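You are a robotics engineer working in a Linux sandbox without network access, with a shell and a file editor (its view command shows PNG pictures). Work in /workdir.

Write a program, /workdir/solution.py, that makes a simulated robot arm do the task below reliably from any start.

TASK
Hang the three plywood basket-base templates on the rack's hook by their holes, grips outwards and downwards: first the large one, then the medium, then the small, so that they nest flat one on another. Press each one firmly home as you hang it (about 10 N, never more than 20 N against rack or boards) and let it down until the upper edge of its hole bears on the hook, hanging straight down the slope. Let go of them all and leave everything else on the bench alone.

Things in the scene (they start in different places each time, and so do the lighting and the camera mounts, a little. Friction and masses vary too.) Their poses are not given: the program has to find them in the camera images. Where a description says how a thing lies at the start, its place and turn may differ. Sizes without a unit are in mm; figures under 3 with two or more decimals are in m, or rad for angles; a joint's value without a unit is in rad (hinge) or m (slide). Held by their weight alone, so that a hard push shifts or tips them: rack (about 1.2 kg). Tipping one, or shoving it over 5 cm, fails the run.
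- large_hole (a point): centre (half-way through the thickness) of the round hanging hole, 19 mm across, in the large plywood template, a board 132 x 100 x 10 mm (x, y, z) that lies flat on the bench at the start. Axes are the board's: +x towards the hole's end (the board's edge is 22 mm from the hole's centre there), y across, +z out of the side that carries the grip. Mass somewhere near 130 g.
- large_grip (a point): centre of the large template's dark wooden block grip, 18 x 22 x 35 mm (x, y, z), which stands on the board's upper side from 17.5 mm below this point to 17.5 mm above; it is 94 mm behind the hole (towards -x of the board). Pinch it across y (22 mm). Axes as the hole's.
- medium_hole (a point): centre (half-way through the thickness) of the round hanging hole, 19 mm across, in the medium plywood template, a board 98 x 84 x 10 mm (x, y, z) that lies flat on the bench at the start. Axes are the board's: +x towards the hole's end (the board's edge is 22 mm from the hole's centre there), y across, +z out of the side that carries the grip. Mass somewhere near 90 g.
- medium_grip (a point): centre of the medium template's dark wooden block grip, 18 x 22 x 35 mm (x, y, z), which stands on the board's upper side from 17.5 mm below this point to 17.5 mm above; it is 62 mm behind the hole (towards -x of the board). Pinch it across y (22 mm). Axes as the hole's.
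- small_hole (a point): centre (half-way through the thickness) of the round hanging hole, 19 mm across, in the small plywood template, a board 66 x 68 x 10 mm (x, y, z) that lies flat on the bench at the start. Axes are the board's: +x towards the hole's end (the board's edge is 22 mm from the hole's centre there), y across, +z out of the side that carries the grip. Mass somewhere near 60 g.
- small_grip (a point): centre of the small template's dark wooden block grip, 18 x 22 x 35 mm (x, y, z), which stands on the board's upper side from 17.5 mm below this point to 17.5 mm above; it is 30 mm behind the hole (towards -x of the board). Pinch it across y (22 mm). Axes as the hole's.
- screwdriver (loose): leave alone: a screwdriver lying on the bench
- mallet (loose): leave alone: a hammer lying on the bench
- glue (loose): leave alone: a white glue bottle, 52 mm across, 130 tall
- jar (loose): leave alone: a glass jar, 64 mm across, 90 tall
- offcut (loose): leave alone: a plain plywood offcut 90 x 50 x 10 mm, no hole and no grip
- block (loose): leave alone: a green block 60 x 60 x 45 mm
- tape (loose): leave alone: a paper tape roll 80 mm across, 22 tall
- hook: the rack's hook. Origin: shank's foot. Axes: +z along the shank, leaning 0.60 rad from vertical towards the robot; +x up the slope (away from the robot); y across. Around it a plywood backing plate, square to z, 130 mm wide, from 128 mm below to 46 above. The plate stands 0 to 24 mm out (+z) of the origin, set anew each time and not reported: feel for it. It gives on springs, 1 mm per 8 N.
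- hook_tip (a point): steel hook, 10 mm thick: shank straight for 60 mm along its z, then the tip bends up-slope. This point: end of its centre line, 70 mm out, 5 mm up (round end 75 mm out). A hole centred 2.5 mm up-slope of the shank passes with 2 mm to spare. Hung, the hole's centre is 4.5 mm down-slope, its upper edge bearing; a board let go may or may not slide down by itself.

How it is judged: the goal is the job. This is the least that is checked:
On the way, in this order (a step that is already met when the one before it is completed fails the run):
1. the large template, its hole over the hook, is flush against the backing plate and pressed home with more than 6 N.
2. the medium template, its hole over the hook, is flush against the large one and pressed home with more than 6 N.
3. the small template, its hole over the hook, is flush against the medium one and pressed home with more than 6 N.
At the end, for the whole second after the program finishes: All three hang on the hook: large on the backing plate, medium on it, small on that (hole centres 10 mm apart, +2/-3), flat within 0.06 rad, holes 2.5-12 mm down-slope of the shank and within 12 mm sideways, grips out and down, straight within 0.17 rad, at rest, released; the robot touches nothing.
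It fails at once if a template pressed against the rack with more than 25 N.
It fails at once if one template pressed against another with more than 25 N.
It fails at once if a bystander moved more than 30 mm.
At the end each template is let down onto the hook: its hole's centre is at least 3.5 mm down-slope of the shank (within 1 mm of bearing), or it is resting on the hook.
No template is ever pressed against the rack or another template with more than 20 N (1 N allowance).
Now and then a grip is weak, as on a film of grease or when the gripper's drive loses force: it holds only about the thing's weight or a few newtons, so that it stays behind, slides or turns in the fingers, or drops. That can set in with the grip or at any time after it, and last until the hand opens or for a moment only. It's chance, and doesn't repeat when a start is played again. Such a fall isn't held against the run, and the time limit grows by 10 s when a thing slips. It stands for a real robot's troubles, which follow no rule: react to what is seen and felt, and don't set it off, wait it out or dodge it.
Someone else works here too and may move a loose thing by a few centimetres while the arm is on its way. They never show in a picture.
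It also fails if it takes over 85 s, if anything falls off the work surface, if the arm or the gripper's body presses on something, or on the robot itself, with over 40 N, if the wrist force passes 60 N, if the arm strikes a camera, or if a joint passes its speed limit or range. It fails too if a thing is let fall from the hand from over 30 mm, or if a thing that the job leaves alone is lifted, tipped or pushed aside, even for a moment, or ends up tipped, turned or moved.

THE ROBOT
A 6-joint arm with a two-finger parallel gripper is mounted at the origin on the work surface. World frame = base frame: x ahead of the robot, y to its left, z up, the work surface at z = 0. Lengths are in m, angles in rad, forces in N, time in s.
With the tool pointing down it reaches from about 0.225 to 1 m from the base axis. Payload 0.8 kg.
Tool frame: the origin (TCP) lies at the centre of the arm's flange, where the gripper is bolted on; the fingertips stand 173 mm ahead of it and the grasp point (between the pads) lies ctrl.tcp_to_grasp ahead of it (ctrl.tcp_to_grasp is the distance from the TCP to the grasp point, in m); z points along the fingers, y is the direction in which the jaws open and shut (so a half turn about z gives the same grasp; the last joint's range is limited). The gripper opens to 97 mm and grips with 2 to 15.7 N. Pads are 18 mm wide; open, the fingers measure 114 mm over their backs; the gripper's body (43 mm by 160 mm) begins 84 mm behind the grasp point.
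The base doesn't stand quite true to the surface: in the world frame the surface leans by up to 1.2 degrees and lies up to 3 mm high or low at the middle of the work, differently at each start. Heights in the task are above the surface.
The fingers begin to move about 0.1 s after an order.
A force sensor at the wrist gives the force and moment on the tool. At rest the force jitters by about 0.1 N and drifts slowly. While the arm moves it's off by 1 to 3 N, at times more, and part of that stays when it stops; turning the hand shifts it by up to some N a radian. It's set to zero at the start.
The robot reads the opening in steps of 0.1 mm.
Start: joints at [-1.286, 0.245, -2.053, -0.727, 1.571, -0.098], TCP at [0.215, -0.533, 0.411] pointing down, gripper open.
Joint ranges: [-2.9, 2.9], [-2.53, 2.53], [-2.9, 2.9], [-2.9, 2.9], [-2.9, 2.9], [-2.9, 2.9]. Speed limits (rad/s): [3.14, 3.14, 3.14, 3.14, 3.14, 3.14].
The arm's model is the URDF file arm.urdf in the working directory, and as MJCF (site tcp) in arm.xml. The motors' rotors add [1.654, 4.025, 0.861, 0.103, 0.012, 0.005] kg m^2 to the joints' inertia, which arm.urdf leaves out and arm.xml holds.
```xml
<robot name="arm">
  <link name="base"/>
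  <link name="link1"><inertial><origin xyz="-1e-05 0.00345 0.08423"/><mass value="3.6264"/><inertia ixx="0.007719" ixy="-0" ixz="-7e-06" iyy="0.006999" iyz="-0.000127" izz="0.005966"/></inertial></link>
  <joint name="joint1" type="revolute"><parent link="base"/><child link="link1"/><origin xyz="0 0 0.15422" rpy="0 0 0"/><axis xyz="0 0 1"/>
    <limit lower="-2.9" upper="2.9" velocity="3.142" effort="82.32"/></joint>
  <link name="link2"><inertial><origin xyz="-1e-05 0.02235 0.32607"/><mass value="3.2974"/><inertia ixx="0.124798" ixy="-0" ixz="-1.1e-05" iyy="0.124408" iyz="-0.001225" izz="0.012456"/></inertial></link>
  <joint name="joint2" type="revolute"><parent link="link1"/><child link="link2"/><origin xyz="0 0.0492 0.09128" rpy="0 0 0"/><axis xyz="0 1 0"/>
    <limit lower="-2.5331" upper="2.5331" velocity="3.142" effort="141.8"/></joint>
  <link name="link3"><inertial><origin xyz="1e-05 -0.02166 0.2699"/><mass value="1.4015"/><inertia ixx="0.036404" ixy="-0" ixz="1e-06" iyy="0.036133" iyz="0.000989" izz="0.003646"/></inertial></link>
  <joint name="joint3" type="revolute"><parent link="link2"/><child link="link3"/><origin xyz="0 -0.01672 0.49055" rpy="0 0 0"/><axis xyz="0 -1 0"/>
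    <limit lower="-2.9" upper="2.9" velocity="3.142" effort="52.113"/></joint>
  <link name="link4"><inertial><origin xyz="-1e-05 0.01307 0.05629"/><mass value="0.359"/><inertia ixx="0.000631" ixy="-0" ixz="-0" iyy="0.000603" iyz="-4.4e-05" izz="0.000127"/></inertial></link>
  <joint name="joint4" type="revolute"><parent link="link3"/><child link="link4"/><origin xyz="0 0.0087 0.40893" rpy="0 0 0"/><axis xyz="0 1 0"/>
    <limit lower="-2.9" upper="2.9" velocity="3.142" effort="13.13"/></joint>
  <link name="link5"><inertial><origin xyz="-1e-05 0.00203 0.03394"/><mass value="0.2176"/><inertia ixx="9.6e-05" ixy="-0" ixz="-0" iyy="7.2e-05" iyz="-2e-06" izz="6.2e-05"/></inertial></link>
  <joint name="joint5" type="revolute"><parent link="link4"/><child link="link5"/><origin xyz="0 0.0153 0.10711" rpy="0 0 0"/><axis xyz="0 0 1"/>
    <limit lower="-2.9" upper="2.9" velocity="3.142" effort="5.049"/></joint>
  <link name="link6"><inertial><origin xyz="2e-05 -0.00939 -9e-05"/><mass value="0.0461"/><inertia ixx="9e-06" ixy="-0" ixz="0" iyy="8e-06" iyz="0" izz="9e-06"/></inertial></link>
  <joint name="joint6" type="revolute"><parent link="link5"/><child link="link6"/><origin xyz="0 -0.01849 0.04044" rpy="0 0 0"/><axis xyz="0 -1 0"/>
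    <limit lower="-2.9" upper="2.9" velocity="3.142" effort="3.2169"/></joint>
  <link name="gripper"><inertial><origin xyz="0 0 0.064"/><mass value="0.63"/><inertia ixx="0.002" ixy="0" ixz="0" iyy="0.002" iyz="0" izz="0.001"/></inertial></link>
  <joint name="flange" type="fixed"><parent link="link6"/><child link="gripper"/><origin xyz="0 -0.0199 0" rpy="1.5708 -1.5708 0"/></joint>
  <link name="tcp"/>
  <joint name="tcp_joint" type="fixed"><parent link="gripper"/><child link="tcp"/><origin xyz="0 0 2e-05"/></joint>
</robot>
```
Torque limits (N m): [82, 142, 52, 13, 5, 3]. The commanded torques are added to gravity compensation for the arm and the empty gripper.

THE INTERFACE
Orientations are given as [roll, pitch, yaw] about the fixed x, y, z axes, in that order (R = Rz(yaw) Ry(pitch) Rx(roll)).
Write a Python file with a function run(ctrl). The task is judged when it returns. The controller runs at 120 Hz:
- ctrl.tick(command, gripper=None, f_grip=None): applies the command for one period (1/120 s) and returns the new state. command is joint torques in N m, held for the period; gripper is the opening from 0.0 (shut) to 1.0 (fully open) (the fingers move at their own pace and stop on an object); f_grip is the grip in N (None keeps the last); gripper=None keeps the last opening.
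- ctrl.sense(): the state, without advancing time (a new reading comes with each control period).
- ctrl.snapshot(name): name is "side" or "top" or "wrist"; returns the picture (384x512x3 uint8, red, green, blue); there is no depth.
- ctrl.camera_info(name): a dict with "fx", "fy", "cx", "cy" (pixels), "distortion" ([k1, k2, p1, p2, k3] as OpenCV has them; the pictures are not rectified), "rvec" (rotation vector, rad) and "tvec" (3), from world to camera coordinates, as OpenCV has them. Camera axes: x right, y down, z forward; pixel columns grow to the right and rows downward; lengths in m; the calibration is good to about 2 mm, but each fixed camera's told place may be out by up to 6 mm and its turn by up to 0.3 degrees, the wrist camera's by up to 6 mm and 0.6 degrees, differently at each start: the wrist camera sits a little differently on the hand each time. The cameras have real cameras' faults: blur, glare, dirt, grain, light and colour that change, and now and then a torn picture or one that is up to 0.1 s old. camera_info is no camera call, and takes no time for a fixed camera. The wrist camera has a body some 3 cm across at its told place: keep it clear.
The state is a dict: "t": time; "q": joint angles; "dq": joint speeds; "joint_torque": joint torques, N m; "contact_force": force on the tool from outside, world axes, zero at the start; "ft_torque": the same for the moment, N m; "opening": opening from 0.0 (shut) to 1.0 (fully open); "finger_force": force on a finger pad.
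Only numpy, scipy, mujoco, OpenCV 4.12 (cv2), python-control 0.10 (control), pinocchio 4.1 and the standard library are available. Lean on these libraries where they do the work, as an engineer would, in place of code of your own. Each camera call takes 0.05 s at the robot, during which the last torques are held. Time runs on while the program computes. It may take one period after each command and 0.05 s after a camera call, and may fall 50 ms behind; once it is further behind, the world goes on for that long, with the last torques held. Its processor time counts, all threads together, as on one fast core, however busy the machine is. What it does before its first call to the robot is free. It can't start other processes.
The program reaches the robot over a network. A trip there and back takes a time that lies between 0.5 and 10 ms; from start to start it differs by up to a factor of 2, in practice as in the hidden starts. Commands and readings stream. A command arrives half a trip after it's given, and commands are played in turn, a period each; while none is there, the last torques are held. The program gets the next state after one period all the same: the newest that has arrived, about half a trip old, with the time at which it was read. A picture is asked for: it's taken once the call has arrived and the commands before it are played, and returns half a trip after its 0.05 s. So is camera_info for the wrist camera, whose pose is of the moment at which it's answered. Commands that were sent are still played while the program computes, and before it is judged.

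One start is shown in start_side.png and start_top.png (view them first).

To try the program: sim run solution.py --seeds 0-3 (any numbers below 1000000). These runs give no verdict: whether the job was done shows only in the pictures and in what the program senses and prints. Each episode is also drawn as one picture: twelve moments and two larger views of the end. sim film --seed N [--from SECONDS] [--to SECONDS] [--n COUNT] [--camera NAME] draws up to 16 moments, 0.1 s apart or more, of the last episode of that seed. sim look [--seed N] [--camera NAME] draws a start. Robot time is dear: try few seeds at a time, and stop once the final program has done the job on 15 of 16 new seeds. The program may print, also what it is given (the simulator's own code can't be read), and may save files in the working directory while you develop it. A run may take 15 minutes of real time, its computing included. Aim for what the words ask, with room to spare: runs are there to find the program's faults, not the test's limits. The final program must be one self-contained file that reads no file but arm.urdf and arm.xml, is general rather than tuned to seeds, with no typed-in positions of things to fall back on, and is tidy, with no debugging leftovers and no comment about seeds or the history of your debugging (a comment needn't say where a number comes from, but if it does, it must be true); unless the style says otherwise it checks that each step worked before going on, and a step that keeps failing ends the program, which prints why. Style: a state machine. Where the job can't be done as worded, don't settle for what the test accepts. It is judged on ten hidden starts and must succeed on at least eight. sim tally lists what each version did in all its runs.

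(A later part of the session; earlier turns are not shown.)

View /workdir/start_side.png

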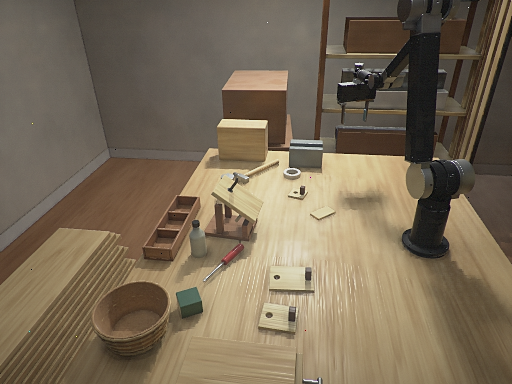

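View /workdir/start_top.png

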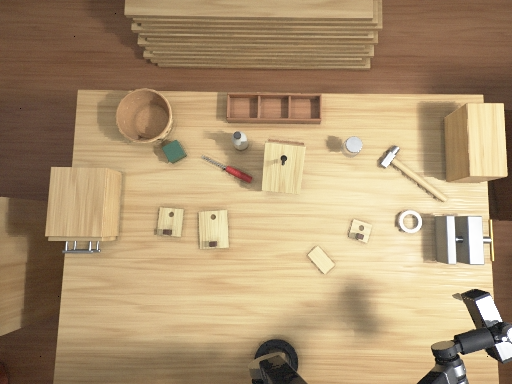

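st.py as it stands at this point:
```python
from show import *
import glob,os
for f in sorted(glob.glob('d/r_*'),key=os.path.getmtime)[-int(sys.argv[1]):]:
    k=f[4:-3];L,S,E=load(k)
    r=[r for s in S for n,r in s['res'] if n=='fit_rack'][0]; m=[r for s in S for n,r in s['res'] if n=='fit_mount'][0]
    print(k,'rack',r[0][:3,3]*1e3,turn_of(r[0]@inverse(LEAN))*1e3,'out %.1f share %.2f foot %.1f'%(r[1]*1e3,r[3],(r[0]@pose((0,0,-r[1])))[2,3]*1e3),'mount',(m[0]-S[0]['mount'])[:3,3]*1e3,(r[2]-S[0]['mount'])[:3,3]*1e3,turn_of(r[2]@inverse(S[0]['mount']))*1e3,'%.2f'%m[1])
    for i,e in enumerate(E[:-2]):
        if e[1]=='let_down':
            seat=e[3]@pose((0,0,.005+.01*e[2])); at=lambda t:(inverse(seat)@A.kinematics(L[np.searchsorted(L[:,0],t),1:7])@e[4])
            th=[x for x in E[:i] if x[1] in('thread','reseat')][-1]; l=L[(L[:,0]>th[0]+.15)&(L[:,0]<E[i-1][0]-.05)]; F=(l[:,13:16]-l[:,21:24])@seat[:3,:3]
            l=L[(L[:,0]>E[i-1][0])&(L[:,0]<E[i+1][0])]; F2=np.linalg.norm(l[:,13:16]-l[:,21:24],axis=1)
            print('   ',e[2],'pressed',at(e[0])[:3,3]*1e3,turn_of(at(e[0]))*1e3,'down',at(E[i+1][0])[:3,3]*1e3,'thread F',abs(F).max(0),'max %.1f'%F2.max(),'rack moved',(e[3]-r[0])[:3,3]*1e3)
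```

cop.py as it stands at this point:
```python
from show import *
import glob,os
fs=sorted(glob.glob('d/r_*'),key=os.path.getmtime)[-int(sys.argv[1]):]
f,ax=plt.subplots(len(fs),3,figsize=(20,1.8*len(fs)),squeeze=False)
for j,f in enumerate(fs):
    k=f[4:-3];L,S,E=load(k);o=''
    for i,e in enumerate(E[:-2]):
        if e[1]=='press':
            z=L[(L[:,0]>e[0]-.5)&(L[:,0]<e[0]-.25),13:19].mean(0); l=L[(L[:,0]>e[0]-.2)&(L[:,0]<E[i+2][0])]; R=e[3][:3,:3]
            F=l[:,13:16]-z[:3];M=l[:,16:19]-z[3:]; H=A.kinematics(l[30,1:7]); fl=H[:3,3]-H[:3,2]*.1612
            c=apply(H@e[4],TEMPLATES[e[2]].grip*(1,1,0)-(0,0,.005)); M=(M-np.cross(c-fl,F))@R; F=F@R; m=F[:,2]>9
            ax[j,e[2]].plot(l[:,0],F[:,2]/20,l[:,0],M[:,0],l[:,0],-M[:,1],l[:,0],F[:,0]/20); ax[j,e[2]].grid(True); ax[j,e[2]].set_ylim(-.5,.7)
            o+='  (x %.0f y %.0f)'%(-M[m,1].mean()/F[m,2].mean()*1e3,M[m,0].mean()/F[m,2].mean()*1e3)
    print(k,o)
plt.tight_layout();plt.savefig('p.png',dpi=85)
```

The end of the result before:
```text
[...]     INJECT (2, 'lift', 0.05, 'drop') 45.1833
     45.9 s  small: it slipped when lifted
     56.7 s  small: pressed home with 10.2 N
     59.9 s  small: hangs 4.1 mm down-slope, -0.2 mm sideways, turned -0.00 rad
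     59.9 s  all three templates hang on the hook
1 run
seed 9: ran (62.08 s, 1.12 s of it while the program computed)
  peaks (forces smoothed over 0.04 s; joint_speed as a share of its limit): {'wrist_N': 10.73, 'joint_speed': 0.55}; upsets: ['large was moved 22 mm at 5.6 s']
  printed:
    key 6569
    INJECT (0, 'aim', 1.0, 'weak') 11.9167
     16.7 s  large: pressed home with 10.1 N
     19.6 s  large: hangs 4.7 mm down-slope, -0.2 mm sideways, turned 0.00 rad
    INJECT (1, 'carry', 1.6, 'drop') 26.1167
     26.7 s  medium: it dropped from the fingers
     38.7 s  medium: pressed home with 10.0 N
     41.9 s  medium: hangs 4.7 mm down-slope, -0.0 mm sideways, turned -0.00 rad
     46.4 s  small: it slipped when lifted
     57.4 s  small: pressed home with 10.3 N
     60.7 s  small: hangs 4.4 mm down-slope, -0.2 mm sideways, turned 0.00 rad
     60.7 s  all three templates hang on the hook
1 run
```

```bash
cd /workdir; cat part_job.py; awk 'length>120{print FILENAME": "FNR": "length}' solution.py; python -m pyflakes solution.py 2>&1 | head
```

```bash
cd /workdir; cat part_head.py | sed -n 1,75p; sed -n 95,200p part_arm.py; python show.py 6569 10 21 | head -20; python st.py 3; python cop.py 3
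```

```text

# ---------------------------------------------------------------- the job

ON_BENCH, ON_RACK, ASKEW = "on the bench", "on the rack", "askew"


class Job:
    """The state machine. Each state is a method that returns the next one, or None at the end."""

    LYING = (8 * MM, 8 * MM, 6 * MM, 0.012, 0.012, 0.1)     # how far a pose on a surface may be out
    PROPPED = (8 * MM, 8 * MM, 15 * MM, 0.15, 0.15, 0.1)
    GRIPPED = (2 * MM, 1.5 * MM, 2 * MM, 0.008, 0.015, 0.015)
    SURE_SCORE = 0.88       # for a thing found anywhere
    FAIR_SCORE = 0.7        # for one found where it was expected
    GOOD_SHARE = 0.6

    def __init__(self, ctrl):
        self.ctrl = ctrl
        self.arm = Arm(ctrl)
        self.mount = inverse(self.arm.hand) @ self.told_pose(ctrl.camera_info("wrist"))
        self.lenses = {name: ctrl.camera_info(name) for name in ("top", "wrist")}
        self.rack = None
        self.plate_out = 0.0
        self.places = {}        # where each template was last seen
        self.doubtful = set()   # those that the top camera did not show clearly
        self.hung = 0           # how many are done
        self.setbacks = 0
        self.support = ON_BENCH  # how the present template lies
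        self.spot = None        # where it was taken from the bench
        self.held = None        # its pose in the hand
        self.grain = None       # its face as it looked when gripped
        self.pressed = False

    def run(self):
        state = self.calibrate
        while state is not None:
            try:
                state = state()
            except Dropped:
                self.places[self.template] = self.in_world
                state = self.setback("it dropped from the fingers", self.search)
            except Bump:
                then = self.search
                if self.arm.holding:
                    then = self.withdraw if self.on_hook(self.in_world) else self.set_down
                state = self.setback(f"the hand met something in '{state.__name__}'", then)

    def report(self, text):
        print(f"{self.arm.state['t']:5.1f} s  {text}")

    def setback(self, why, then, count=1):
        self.setbacks += count
        self.report(f"{self.template.name}: {why}")
        if self.setbacks > MAX_SETBACKS:
            raise Failure(f"too many setbacks with the {self.template.name} template, the last: {why}")
        return then

    # ---- where things are

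    @property
    def template(self):
        return TEMPLATES[self.hung]

    @property
    def stack(self):
        """The surface on the rack that the present template is to lie on."""
        return self.rack @ pose((0, 0, self.hung * THICKNESS))

    @property
    def seat(self):
        """The present template's pose when flush, with its hole centred on the shank."""
        return self.stack @ pose((0, 0, THICKNESS / 2))

    @property
    def clear_height(self):
        """How far out of its seat the template just clears the hook's end."""
        return HOOK_TIP[2] + HOOK_RADIUS - self.plate_out - self.hung * THICKNESS

    @property
    def in_world(self):
        return self.arm.hand @ self.held

    def from_seat(self, T):
        """A template pose as (shift, tilt, yaw) from its seat."""
        T = inverse(self.seat) @ T
        return T[:3, 3], np.arccos(min(T[2, 2], 1.0)), yaw_of(T)

    def on_hook(self, T):
        shift = self.from_seat(T)[0]
        return np.hypot(*shift[:2]) < HOLE_RADIUS and shift[2] < self.clear_height - HOOK_RADIUS

    def hangs(self, T):
        shift, tilt, yaw = self.from_seat(T)
        bearing = shift[0] < HUNG_OFFSET + 1.3 * MM and np.hypot(*shift[:2]) < 7 * MM
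        return bearing and abs(shift[2]) < 5 * MM and tilt < 0.05 and abs(yaw) < 0.1

    def grasp_pose(self):
        """The hand's pose on the grip. On a steeply leaning template it stays more upright than the grip."""
        place, grip = self.places[self.template], self.template.grip
        upright = np.clip(np.arctan2(place[2, 0], place[2, 2]) - HOOK_LEAN - 0.05, 0, 0.55)
        return place @ pose(grip + (0, 0, 5 * MM * upright), (0, upright, 0)) @ pose(-grip) @ self.template.grasp

    def hand_for(self, shift):
        """The hand's pose that holds the template square to the rack at this shift from its seat."""
        return self.seat @ pose(shift) @ inverse(self.held)

    # ---- looking

    @staticmethod
    def told_pose(info):
        return inverse(pose(info["tvec"], info["rvec"]))

    def look(self, name="wrist"):
        self.arm.hold(0.12)     # a picture may be 0.1 s old
        self.arm.rest()
        rgb, info = self.ctrl.snapshot(name), self.lenses[name]
        if name != "wrist":
            return Picture(rgb, info, np.eye(4), self.told_pose(info))
        picture = Picture(rgb, info, self.arm.hand, self.mount)
        for box in finger_boxes(FINGER, self.arm.opening):
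            picture.hide(apply(inverse(self.mount), corners(*box)))
        picture.hide(apply(inverse(self.mount), corners(*HAND_BODY)))
        return picture

    def rack_view(self, x, y, z):
        """The hand's pose that faces the plate with the camera at (x, y, z) of the rack."""
        return self.rack @ pose((x, y, z)) @ FLIP @ pose(-self.mount[:3, 3])

    def find(self, picture, support, expected=None):
        """The present template's pose in a wrist picture, or None."""
        template, priors = self.template, (self.LYING, self.PROPPED)
        if support == ON_BENCH:
            plane = BENCH
        elif support == ON_RACK:
            plane = self.stack
            hide_hook(picture, self.rack)
        else:
            plane, priors = expected @ pose((0, 0, -THICKNESS / 2)), priors[::-1]
        score, T = find_template(template, picture, plane, expected)
        if expected is not None and np.linalg.norm(T[:3, 3] - expected[:3, 3]) < 20 * MM:
            bar = self.FAIR_SCORE
        else:                   # a smaller template looks much like a corner of this one
            bar = max([self.SURE_SCORE] + [find_template(other, picture, plane, T)[0]
                                           for other in TEMPLATES[self.hung + 1:]])
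        if score > bar:
            for sigma in priors:
                fitted, share = fit_template(template, picture, T, sigma)
                if share > self.GOOD_SHARE:
                    return fitted
        return None

    def see_again(self):
        """Update the present template's place from close by. Returns how far it moved, inf if it is not seen."""
        last = self.places[self.template]
        for _ in range(2):
            T = self.find(self.look(), self.support, last)
            if T is not None:
                self.places[self.template] = T
                return np.linalg.norm(apply(T, self.template.grip) - apply(last, self.template.grip))
        return np.inf

    def scan_bench(self, bearing):
        """Look down on the bench in this direction. Returns (pose or None, support)."""
        self.travel(pose(turn=(0, 0, bearing)) @ pose((0.5, 0, 0.29)) @ FLIP)
        return self.find(self.look(), ON_BENCH), ON_BENCH

    def scan_rack(self):
        """Look on the rack, at its foot and for something leaning on it. Returns (pose or None, support)."""
        pictures = []
        for side in (-0.06, 0.06):
            self.travel(self.rack_view(-0.055, side, 0.38))
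            pictures.append(self.look())
        score, leaning = find_askew(self.template, pictures, yaw_of(self.rack))
        flat_on_rack = (inverse(self.stack) @ leaning)[2, 2] > np.cos(0.1) and self.from_seat(leaning)[0][2] < 6 * MM
        if score > self.SURE_SCORE and not flat_on_rack and leaning[2, 2] < np.cos(0.1):
            return leaning, ASKEW
        T = self.find(pictures[1], ON_RACK, self.seat)
        return (T, ON_RACK) if T is not None else (self.find(pictures[0], ON_BENCH), ON_BENCH)

    def see_held(self):
        """Update the template's pose in the hand. Returns how far its hole moved, inf if it is not seen.

        A picture may be torn, so a move counts only when a second one agrees that there is one.
        """
        moved, found = np.inf, self.held
        for _ in range(2):
            picture = self.look()
            self.arm.check_hold()
            held, score = fit_held(self.template, picture, self.held, self.grain)
            if score > self.SURE_SCORE:
                moved, found = np.linalg.norm(held[:3, 3] - self.held[:3, 3]), held
                if moved < SLIP:
                    break
        self.held = found
        return moved

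    # ---- moving

    def travel(self, goal, pace=1.0):
        """Go to a pose along an arch that clears the rack and the things on the bench."""
        start = self.arm.goal
        if np.linalg.norm(goal[:3, 3] - start[:3, 3]) < 0.1:
            self.arm.move(goal, pace=pace)
            return
        height = max(start[2, 3], goal[2, 3], self.rack[2, 3] + 0.1)
        self.arm.move(*(shifted(T, (0, 0, height - T[2, 3])) for T in (start, goal)), goal, pace=pace)

    def tipping(self):
        """A point on the held template's underside, below the grip, and the moment that tips it there."""
        point = apply(self.in_world, np.array([4 * MM - self.template.grip_behind, 0, -THICKNESS / 2]))
        moment, normal = self.arm.moment_about(point), self.rack[:3, 2]
        return point, moment - normal * (moment @ normal)

    def comply(self, speed, done, timeout, give=(1, 1, 0), level=False):
        """Move the hand in the rack's axes at speed(force), giving way to forces along `give`.

        With `level` it also tips until the template bears evenly.
        Returns whether done(shift from the seat, force) came true in time.
        """
        arm, axes, to_seat = self.arm, self.rack[:3, :3], inverse(self.seat)
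        velocity, spin = np.zeros(3), np.zeros(3)
        for _ in range(round(timeout / DT)):
            force = arm.force @ axes
            if done((to_seat @ self.in_world)[:3, 3], force):
                arm.brake(2.0)
                return True
            excess = np.clip(force - np.clip(force, -1.5, 1.5), -8, 8)
            wanted = np.array(speed(force)) + 1.5 * MM * excess * give
            velocity += np.clip(wanted - velocity, -0.6 * DT, 0.6 * DT)
            goal = shifted(arm.goal, axes @ velocity * DT)
            if level:
                point, moment = self.tipping()
                spin += 0.3 * (0.16 * np.clip(moment, -0.5, 0.5) * (force[2] > 2) - spin)
                goal = pose(point, spin * DT) @ pose(-point) @ goal
            arm.step(goal)
            arm.check_hold()
        arm.brake(2.0)
        return False

    def let_go(self):
        """Open the fingers and draw them off the grip."""
        self.arm.holding, self.arm.grip_force = False, GRIP_FORCE
        self.arm.set_jaws(APPROACH_OPENING, timeout=0.2)
        self.arm.move(self.arm.goal @ pose((0, 0, -45 * MM)))

    # ---- states: getting to know the scene

    def calibrate(self):
        """Find the wrist camera's true place on the hand."""
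        for _ in range(4):
            mount, share = fit_mount(self.look(), self.arm.opening)
            if share > 0.5:
                self.mount = mount
                return self.survey
        raise Failure("the wrist camera does not show the finger pads")

    def survey(self):
        """Find the rack and the templates roughly, from above."""
        for _ in range(4):
            picture = self.look("top")
            score, rack = find_rack(picture, np.arange(0.08, 0.27, 0.03))
            if score > self.SURE_SCORE:
                self.rack = rack
                break
        else:
            raise Failure("the top camera does not show the rack")
        for template in TEMPLATES:
            score, self.places[template] = find_template(template, picture, BENCH)
            if score < self.SURE_SCORE:
                self.doubtful.add(template)
        return self.measure_rack

    def measure_rack(self):
        """Measure the plate and the hook from three places."""
        self.arm.jaws = FULL_OPENING
        self.travel(self.rack_view(0, 0, 0.34))
        pictures = [self.look()]
        score, rack = find_rack(pictures[0], self.rack[2, 3] + span(0.06, 9))
        if score < self.SURE_SCORE:
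            return self.setback("the wrist camera does not show the rack", self.measure_rack)
        self.rack = rack
        for view in ((-0.005, -0.05, 0.27), (-0.005, 0.05, 0.26)):
            self.arm.move(self.rack_view(*view))
            pictures.append(self.look())
        rack, out, mount, share = fit_rack(pictures, self.rack, self.arm.opening, bare=self.hung == 0)
        if share < self.GOOD_SHARE:
            return self.setback("the rack's edges do not fit", self.measure_rack)
        self.rack, self.plate_out, self.mount = rack, out, mount
        return self.search if self.template in self.doubtful else self.locate

    def search(self):
        """Look for the template about the rack and all over the bench, nearest to its last place first."""
        self.arm.holding, self.pressed = False, False
        self.arm.jaws, self.arm.grip_force = FULL_OPENING, GRIP_FORCE
        self.arm.move(self.arm.goal @ pose((0, 0, -50 * MM)), limit=25)
        ahead, last = (np.arctan2(T[1, 3], T[0, 3]) for T in (self.rack, self.places[self.template]))
        scans = [(ahead, self.scan_rack)]
        scans += [(ahead + turn, partial(self.scan_bench, ahead + turn)) for turn in (0.02, 0.4, 0.75, -0.35, -0.65)]
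        for _, scan in sorted(scans, key=lambda scan: abs(scan[0] - last)):
            T, support = scan()
            if T is not None:
                self.places[self.template], self.support = T, support
                self.doubtful.discard(self.template)
                return self.locate
        return self.setback("it is nowhere to be seen with its grip up", self.search, count=3)

    # ---- states: picking up

    def locate(self):
        """Measure the template from straight above."""
        self.arm.jaws = FULL_OPENING
        self.travel(self.grasp_pose() @ pose((self.template.grip_behind - 0.06, 0, -0.105)))
        if self.see_again() == np.inf:
            return self.setback("it is not where it was seen", self.search)
        return self.approach

    def approach(self):
        """Hover just above the grip and see that the template is still there."""
        self.arm.jaws = APPROACH_OPENING
        self.arm.move(self.grasp_pose() @ pose((0, 0, -45 * MM)))
        moved = self.see_again()
        if moved == np.inf:
            return self.setback("it is out of sight under the hand", self.locate)
        if moved > 8 * MM:
            return self.setback("it has moved", self.approach)
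        return self.grasp

    def grasp(self):
        """Pinch the grip and measure how the template sits in the fingers."""
        arm, template = self.arm, self.template
        goal = self.grasp_pose()
        try:
            arm.move(goal @ pose((0, 0, -25 * MM)), goal, pace=0.7, limit=7)
        except Bump:
            arm.move(goal @ pose((0, 0, -45 * MM)), limit=25)
            return self.setback("the fingers met something", self.locate)
        arm.set_jaws(0)
        for _ in range(2 if abs(arm.opening - GRIP_SIZE[1]) < 2.5 * MM else 0):
            picture = self.look()
            intended = picture.carrier @ inverse(goal) @ self.places[template]
            T = fit_template(template, picture, intended, self.GRIPPED, (8, 4, 2, 2))[0]
            centred = np.linalg.norm(T[:3, 3] - intended[:3, 3]) < 5 * MM
            if centred and template_score(template, picture, T[None], 1)[0] > self.FAIR_SCORE:
                self.held, self.grain = inverse(picture.carrier) @ T, grain_of(template, picture, T)
                arm.holding = True
                if self.on_hook(T):
                    return self.reseat
                if self.support == ON_BENCH and np.linalg.norm(T[:2, 3] - self.rack[:2, 3]) > 0.2 or self.spot is None:
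                    self.spot = T
                return self.lift
        self.let_go()
        return self.setback("the grip is not squarely between the pads", self.locate)

    def lift(self):
        """Raise the template a little and see that it came along."""
        try:
            self.arm.move(self.arm.goal @ pose((0, 0, -LIFT)))
            if self.see_held() > SLIP:
                return self.setback("it slipped when lifted", self.put_back)
        except Dropped:
            self.let_go()
            return self.setback("it stayed behind", self.locate)
        return self.set_down if self.support == ASKEW else self.carry

    def put_back(self):
        """Lower the template to where it just lay and let go of it."""
        with suppress(Bump, Dropped):
            self.arm.move(self.arm.goal @ pose((0, 0, LIFT - MM)), pace=0.6, limit=6)
        self.let_go()
        return self.locate

    # ---- states: hanging

    def carry(self):
        """Bring the template in front of the hook, far enough off for one that has swung down."""
        goal = self.hand_for((THREADING_OFFSET, 0, self.clear_height + 55 * MM))
        if self.support == ON_BENCH:
            up = goal.copy()
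            up[:3, 3] = self.arm.goal[:3, 3]
            level_with_goal = (goal[:3, 3] - up[:3, 3]) @ self.rack[:3, 2] / self.rack[2, 2]
            up[2, 3] = min(up[2, 3] + max(level_with_goal, 0.12), goal[2, 3] + 0.05)
        else:
            up = self.arm.goal @ pose((0, 0, -0.2))
        self.arm.move(up, goal, pace=0.75)
        moved = self.see_held()
        if moved < SLIP:
            return self.aim
        error = self.template.grasp @ self.held
        slid = np.linalg.norm(apply(error, self.template.grip) - self.template.grip)
        slight = moved < np.inf and slid < 4 * MM and abs(turn_of(error)[1]) < 0.12
        return self.setback("it slipped on the way", self.aim if slight else self.set_down)

    def aim(self):
        """Line the hole up with the hook's end."""
        self.arm.move(self.hand_for((THREADING_OFFSET, 0, self.clear_height + 7 * MM)), pace=0.8)
        if self.see_held() > SLIP:
            return self.setback("it slipped before the hook", self.set_down)
        self.arm.move(self.hand_for((THREADING_OFFSET, 0, self.clear_height + 3 * MM)))
        return self.thread

    def thread(self):
        """Pass the hole down the hook, giving way to it, until just short of the seat."""
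        def speed(force):
            return 0, 0, -30 * MM * np.clip(min(1.25 - force[2] / 5, 1.5 - np.hypot(*force[:2]) / 5), -0.2, 1)

        self.arm.tare()
        if self.comply(speed, lambda shift, _: shift[2] < 6 * MM, timeout=self.clear_height / (30 * MM) + 1.5):
            return self.press
        self.see_held()
        if self.on_hook(self.in_world) and self.from_seat(self.in_world)[0][2] < 15 * MM:
            return self.press
        return self.setback("it does not pass down the hook", self.withdraw)

    def reseat(self):
        """Square up a template that was gripped on the hook."""
        height = max(self.from_seat(self.in_world)[0][2], 0) + 4 * MM
        self.arm.move(self.hand_for((0, 0, height)), pace=0.5)
        return self.thread

    def press(self):
        """Feel for the seat, press the template home, level it and see that it lies flush."""
        recent = deque(maxlen=round(0.35 / DT))

        def home(shift, force):
            recent.append((force[2], np.linalg.norm(self.tipping()[1])))
            push, tipping = np.transpose(recent)
            firm = len(recent) == recent.maxlen and push.min() > PRESS_FORCE - 1.5
            return (firm and tipping.mean() < 0.12) or shift[2] < -12 * MM

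        self.arm.brace = self.rack[:3, 2]
        self.comply(lambda force: (0, 0, -MM * (PRESS_FORCE - force[2])), home, timeout=5, give=(0, 1, 0), level=True)
        push = np.mean(recent, axis=0)[0]
        self.comply(lambda force: (0, 0, -5 * MM * np.clip(1 - force[2] / 1.5, -1, 1)),
                    lambda _, force: force[2] < 2.5, timeout=1)
        self.arm.brace = np.zeros(3)
        seen = self.see_held() < np.inf
        shift, tilt, _ = self.from_seat(self.in_world)
        flush = abs(shift[2]) < (4 * MM if self.hung else 8 * MM) and tilt < 0.06
        self.pressed = flush and push > PRESS_FORCE - 2
        if not self.pressed:
            if seen and not self.on_hook(self.in_world):
                return self.setback("it is not on the hook", self.withdraw)
            return self.release
        if self.hung == 0:      # the plate is where it was felt
            self.rack, self.plate_out = self.rack @ pose((0, 0, shift[2])), self.plate_out + shift[2]
        self.report(f"{self.template.name}: pressed home with {push:.1f} N")
        return self.let_down

    def let_down(self):
        """Slide the template down the slope until the edge of its hole bears on the hook."""
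        recent = deque(maxlen=round(0.15 / DT))
        resting = self.arm.force @ self.rack[:3, 0]

        def bearing(shift, force):
            recent.append(force[0] - resting > 3 and shift[0] < 0)
            return all(recent) or shift[0] < HUNG_OFFSET - 5 * MM

        def speed(force):
            return -10 * MM * np.clip(1 - (force[0] - resting) / 5, -0.5, 1), 0, 0.8 * MM * (force[2] - 1)

        self.comply(speed, bearing, timeout=3, give=(0, 1, 0))
        if all(recent):
            self.comply(lambda force: (3 * MM, 0, 0), lambda _, force: force[0] - resting < 2, timeout=0.3)
        elif self.see_held() < np.inf and not self.on_hook(self.in_world):
            return self.setback("it does not bear on the hook", self.withdraw)
        return self.release

    def release(self):
        """Take the load off the fingertips, so that they drag nothing along, and let go."""
        self.arm.move(self.arm.goal @ pose((0, 0, -MM)))
        self.places[self.template], self.support = self.in_world, ON_RACK
        self.let_go()
        return self.verify

    def verify(self):
        """See that the template hangs flat and straight on the hook."""
        self.arm.jaws = FULL_OPENING
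        self.arm.move(self.arm.goal @ pose((0, 0, -40 * MM)), self.rack_view(-0.005, 0, 0.27))
        for _ in range(3):
            picture = self.look()
            rack, share = refit_rack(picture, self.rack, self.plate_out)
            if share > self.GOOD_SHARE:
                self.rack = rack
            T = self.find(picture, ON_RACK, self.seat @ pose((HUNG_OFFSET, 0, 0)))
            if T is not None and self.hangs(T):
                break
        if T is None:
            return self.setback("it is not seen on the rack", self.search)
        self.places[self.template] = T
        if not (self.pressed and self.hangs(T)):
            return self.setback("it does not hang as it should", self.approach)
        shift, _, yaw = self.from_seat(T)
        self.report(f"{self.template.name}: hangs {-shift[0] / MM:.1f} mm down-slope, "
                    f"{shift[1] / MM:.1f} mm sideways, turned {yaw:.2f} rad")
        if self.hung == len(TEMPLATES) - 1:
            return None
        self.hung += 1
        self.setbacks, self.support, self.spot, self.pressed = 0, ON_BENCH, None, False
        return self.search if self.template in self.doubtful else self.locate

    # ---- states: starting over with a template

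    def withdraw(self):
        """Draw the template back off the hook, put it down and measure the rack again."""
        self.pressed = False
        offset = self.from_seat(self.in_world)[0]
        if self.on_hook(self.in_world):
            with suppress(Bump):
                self.arm.move(shifted(self.arm.goal, self.rack[:3, :3] @ (THREADING_OFFSET - offset[0], -offset[1], 2 * MM)),
                              pace=0.4, limit=6)
        if not self.comply(lambda force: (0, 0, 40 * MM * np.clip(1 + force[2] / 6, 0, 1)),
                           lambda shift, _: shift[2] > self.clear_height + 12 * MM, timeout=5):
            return self.setback("it is stuck on the hook", self.thread)
        self.see_held()
        self.set_down()
        return self.measure_rack

    def set_down(self):
        """Lay the template back on the bench, nose first if it has pivoted in the fingers."""
        arm, nose = self.arm, pose((NOSE, 0, -THICKNESS / 2))
        level = self.spot @ self.template.grasp
        above = shifted(level, (0, 0, 0.02 + self.template.length * 0.8))
        arm.move(arm.goal @ pose((0, 0, -50 * MM)), shifted(above, (0, 0, 0.1)), above, pace=0.8, limit=20)
        self.see_held()
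        pitch = turn_of(self.template.grasp @ self.held)[1]
        pivot = inverse(self.held)[:3, 3]
        if pitch < 0:
            level = self.spot @ inverse(self.held)
        arc = []
        for angle in np.linspace(pitch, 0, 5):
            T = level.copy()
            T[:3, 3] = apply(self.spot @ nose @ pose(turn=(0, max(angle, 0), 0)) @ inverse(nose), pivot)
            arc.append(T)
        try:
            arm.move(shifted(arc[0], (0, 0, 8 * MM)), pace=0.8, limit=8)
            arm.move(arc[0], limit=8)
            arm.grip_force = GRIP_FORCE / 3
            arm.move(*arc[1:], pace=0.6, limit=10)
        except Bump:
            self.report(f"{self.template.name}: touched down early")
        self.places[self.template], self.support = self.spot, ON_BENCH
        self.let_go()
        return self.locate


def run(ctrl):
    job = Job(ctrl)
    try:
        job.run()
        job.report("all three templates hang on the hook")
    except Failure as why:
        job.report(f"stopped: {why}")
    job.arm.rest()
solution.py: 575: 121
solution.py: 1300: 125
```

```text
"""Hang three plywood templates on the rack's hook: large, medium, small.

The top camera finds the rack and the templates roughly. The wrist camera, calibrated on the
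finger pads, measures them by fitting their edges. The wrist force sensor guides each template
down the hook, presses it home and lets it down. Job, at the end of the file, is the state machine.

Poses are 4x4 matrices. The hand's frame has the tool's axes and lies at the grasp point. A
template's frame lies at its hole, the rack's where the shank leaves the backing plate.
"""
from collections import deque
from contextlib import suppress
from dataclasses import dataclass
from functools import partial
from itertools import product

import cv2
import mujoco
import numpy as np
from scipy.interpolate import BPoly
from scipy.spatial.transform import Rotation

MM = 1e-3
DT = 1 / 120
GAMMA = 2.2

THICKNESS = 10 * MM
HOLE_RADIUS = 9.5 * MM
NOSE = 22 * MM                                  # from the hole to the template's front edge
GRIP_SIZE = np.array([18, 22, 35]) * MM
HOOK_LEAN = 0.60
HOOK_RADIUS = 5 * MM
HOOK_BEND = np.array([0, 0, 60]) * MM
HOOK_TIP = np.array([5, 0, 70]) * MM
COLLAR_RADIUS = 11 * MM                         # dark disc on the plate round the shank
PLATE = (-128 * MM, 46 * MM, 65 * MM)           # lower edge, upper edge, half width
FULL_OPENING = 97 * MM
PAD = np.array([[-8.3, -0.4, -41.2], [8.3, 2.6, 8.6]]) * MM  # blue facing; y counts from its face
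FINGER = np.array([[-11, -2, -80], [11, 12, 14]]) * MM      # envelope of a finger, likewise
HAND_BODY = np.array([[-21.5, -80, -100], [21.5, 80, -86]]) * MM

GRIP_FORCE = 15.7
PRESS_FORCE = 10.5
APPROACH_OPENING = 60 * MM
THREADING_OFFSET = 2.5 * MM                     # of the hole, up-slope of the shank
HUNG_OFFSET = HOOK_RADIUS - HOLE_RADIUS
LIFT = 22 * MM
SLIP = 3 * MM                                   # a hole that moves further in the hand has slipped
MAX_SETBACKS = 6                                # per template


@dataclass(frozen=True)
class Template:
    name: str
    length: float
    width: float
    grip_behind: float

    @property
    def grip(self):
        return np.array([-self.grip_behind, 0, (THICKNESS + GRIP_SIZE[2]) / 2])

    @property
    def grasp(self):
        """The hand's pose on the template."""
        return pose(self.grip - (0, 0, MM)) @ FLIP


TEMPLATES = (Template("large", 132 * MM, 100 * MM, 94 * MM),
             Template("medium", 98 * MM, 84 * MM, 62 * MM),
             Template("small", 66 * MM, 68 * MM, 30 * MM))


# ---------------------------------------------------------------- geometry

def pose(shift=(0, 0, 0), turn=(0, 0, 0)):
        q = self.solve(goal, self.q)
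        dq = (q - self.q) / DT
        ddq = (dq - self.dq) / DT
        error = self.q - self.dq * DT - self.state["q"]
        rate_error = self.dq - ddq * DT / 2 - self.state["dq"]
        self.q, self.dq, self.goal = q, dq, goal

        self.data.qpos[:], self.data.qvel[:] = self.state["q"], dq
        mujoco.mj_forward(self.model, self.data)
        inertia = np.zeros((6, 6))
        mujoco.mj_fullM(self.model, self.data, inertia)
        stiffness = self.KP * inertia + self.WRIST_KP
        self.integral = np.clip(self.integral + np.diag(stiffness) * error * self.INTEGRAL_RATE * DT,
                                -self.COULOMB / 4, self.COULOMB / 4)
        sliding = np.tanh((dq + 12 * error + 0.25 * rate_error) / self.BREAKAWAY_SPEED)
        self.load += 0.1 * (0.85 * self.brace * np.clip(self.force @ self.brace, 0, PRESS_FORCE) - self.load)
        feedback = stiffness @ error + (self.KD * inertia + self.WRIST_KD) @ rate_error + self.integral
        friction = self.VISCOUS * dq + self.COULOMB * sliding
        self.send(inertia @ ddq + self.data.qfrc_bias + friction - self.load @ self.jacobian[:3] + feedback)

    def check_hold(self):
        if self.holding and self.opening < GRIP_SIZE[1] - 6 * MM:
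            self.holding, self.brace = False, np.zeros(3)
            self.brake()
            raise Dropped

    def hold(self, duration):
        for _ in range(round(duration / DT)):
            self.step(self.goal)

    def brake(self, rate=8.0):
        """Slow down along the present joint motion."""
        count = int(np.abs(self.dq).max() / (rate * DT))
        for dq in np.linspace(self.dq, np.zeros(6), count + 2)[1:]:
            self.step(self.kinematics(self.q + dq * DT))

    def rest(self):
        """Leave the arm to its joints' friction, which holds it while the program looks and computes."""
        self.send(np.zeros(6))

    def move(self, *poses, pace=1.0, limit=12.0):
        """Go to the last pose along the Bezier curve that the others shape, stopping at a bump."""
        start = self.goal
        knots = np.array([np.r_[T[:3, 3], turn_of(T @ inverse(start))] for T in (start, *poses)])
        curve = BPoly(knots[:, None], [0, 1])

        def path(count):
            u = np.linspace(0, 1, count + 1)[1:]
            for point in curve(u ** 3 * (10 - 15 * u + 6 * u ** 2)):
                T = pose(turn=point[3:]) @ start
                T[:3, 3] = point[:3]
                yield T

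        samples, q, peak = 24, self.q, 0.0
        for T in path(samples):
            q, last = self.solve(T, q), q
            peak = max(peak, np.abs(q - last).max() * samples)
            if np.any(np.abs(q) > self.model.jnt_range[:, 1] - 0.05) or np.abs(self.kinematics(q) - T).max() > 0.01:
                raise Failure("a move is out of the arm's reach")
        length = np.linalg.norm(np.diff(knots[:, :3], axis=0), axis=1).sum()
        duration = max(0.2 + 1.55 * np.sqrt(length), 0.7 * np.sqrt(peak), peak / self.CRUISE_SPEED) / pace
        before = self.force
        for T in path(int(duration / DT)):
            self.step(T)
            self.check_hold()
            if np.linalg.norm(self.force - before) > limit:
                push = unit(self.force - before)
                self.brake()
                self.move(shifted(self.hand, 4 * MM * push), limit=np.inf)
                raise Bump

    def set_jaws(self, opening, timeout=1.5):
        """Open or shut the fingers and wait until they have stopped."""
        self.jaws = opening
        self.hold(0.15)
        for _ in range(round(timeout / 0.05)):
            before = self.opening
            self.hold(0.05)
            if abs(self.opening - before) < 0.25 * MM:
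                break

calibrate@0.0 survey@0.1 measure_rack@0.3 locate@4.5 approach@6.3 grasp@7.3 lift@8.7 carry@9.3 aim@10.9 thread@12.1 press@14.0 let_down@16.7 release@17.7 verify@18.8 locate@19.6 approach@21.8 grasp@22.5 lift@23.9 carry@24.5 search@26.7 locate@28.4 approach@29.7 grasp@30.4 lift@31.8 carry@32.4 aim@34.1 thread@35.2 press@36.7 let_down@38.7 release@40.1 verify@41.2 locate@41.9 approach@43.4 grasp@44.2 lift@45.6 put_back@46.4 locate@48.0 approach@48.7 grasp@49.5 lift@50.9 carry@51.5 aim@53.4 thread@54.6 press@55.7 let_down@57.4 release@58.8 verify@59.9
10.9 carry held 1.55 [ 0.1 -0.2 -0.4] [ 1.5  4.4 -1.4]
11.8 aim held 1.51 [ 0.1 -0.2 -0.5] [ 1.5  5.  -1.4]
16.5 press held 1.43 [-3.1 -0.2  6.6] [  1.5 -14.4  -1.7]
16.7 press held 1.45 [-3.2 -0.2  6.8] [  1.5 -17.   -1.8]
19.6 verify find_template 1.07 fit 0.92 [ 653.7 -109.7  169.3]
86072 rack [699.6 -11.5 165.4] [  -2.9    6.  -117.4] out 14.9 share 0.85 foot 153.1 mount [-1.8 -0.8 -6.5] [-2.5 -0.1 -6.3] [0.9 3.5 5.7] 0.87
    0 pressed [ 2.6 -0.1 -0. ] [ 4.5 -6.4 -1.3] down [-4.2 -0.2  0.2] thread F [0.7 0.7 0.5] max 10.9 rack moved [-0.9  0.1  1.4]
    1 pressed [ 2.9 -0.  -0.2] [-1.9 -6.6 -0.8] down [-4.5 -0.  -0. ] thread F [0.6 0.6 0.6] max 11.5 rack moved [-0.6  0.3  1.4]
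    2 pressed [ 2.8 -0.  -0.9] [ 4.3  0.9 -0.9] down [-3.9 -0.2 -0.8] thread F [0.5 0.9 0.5] max 10.5 rack moved [-0.5  0.2  1.4]
9730 rack [655.9   1.6 165.9] [ -5.3  -1.5 128.6] out 15.8 share 0.87 foot 152.9 mount [0.4 2.2 0.2] [ 0.1  1.8 -3. ] [ 3.8  4.4 -4.7] 0.96
    0 pressed [ 2.7  0.2 -0. ] [ 4.7  3.9 -0.3] down [-4.1 -0.5  0.4] thread F [0.6 0.7 0.6] max 10.6 rack moved [-0.2 -0.   0.3]
    1 pressed [ 2.9 -0.1 -0. ] [ 6.3  0.1 -1.3] down [-4.4 -0.3  0.2] thread F [0.6 0.5 0.6] max 10.6 rack moved [ 0.5 -0.   0.3]
    2 pressed [3.  0.1 0.7] [ 7.9  3.8 -1.7] down [-3.6 -0.2  0.9] thread F [0.6 0.6 0.5] max 11.0 rack moved [1.  0.  0.3]
6569 rack [ 661.  -108.6  166.7] [ -9.5  11.  120.7] out 20.6 share 0.87 foot 149.6 mount [-0.7 -2.7 -0.6] [-0.5 -2.5  1.2] [ 1.8 -4.2  1.7] 0.96
    0 pressed [-0.5  0.3 -0. ] [ 6.  -6.1  0.6] down [-4.7 -0.5  0.4] thread F [2.6 0.8 2.5] max 11.0 rack moved [-1.3 -0.1  2. ]
    1 pressed [ 3.2  0.2 -1.7] [10.8  1.7 -0.9] down [-4.  -0.3 -1.3] thread F [0.5 0.5 0.5] max 11.0 rack moved [-1.3 -0.1  2. ]
    2 pressed [ 2.6 -0.2 -0.3] [11.  -9.5 -1.8] down [-4.3 -0.3 -0.1] thread F [0.4 0.5 0.5] max 11.2 rack moved [-0.4 -0.4  2. ]
86072   (x 9 y -5)  (x 6 y -5)  (x 2 y -0)
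9730   (x 5 y 2)  (x 5 y -5)  (x 1 y 3)
6569   (x -0 y -2)  (x 3 y -0)  (x 8 y 0)
```

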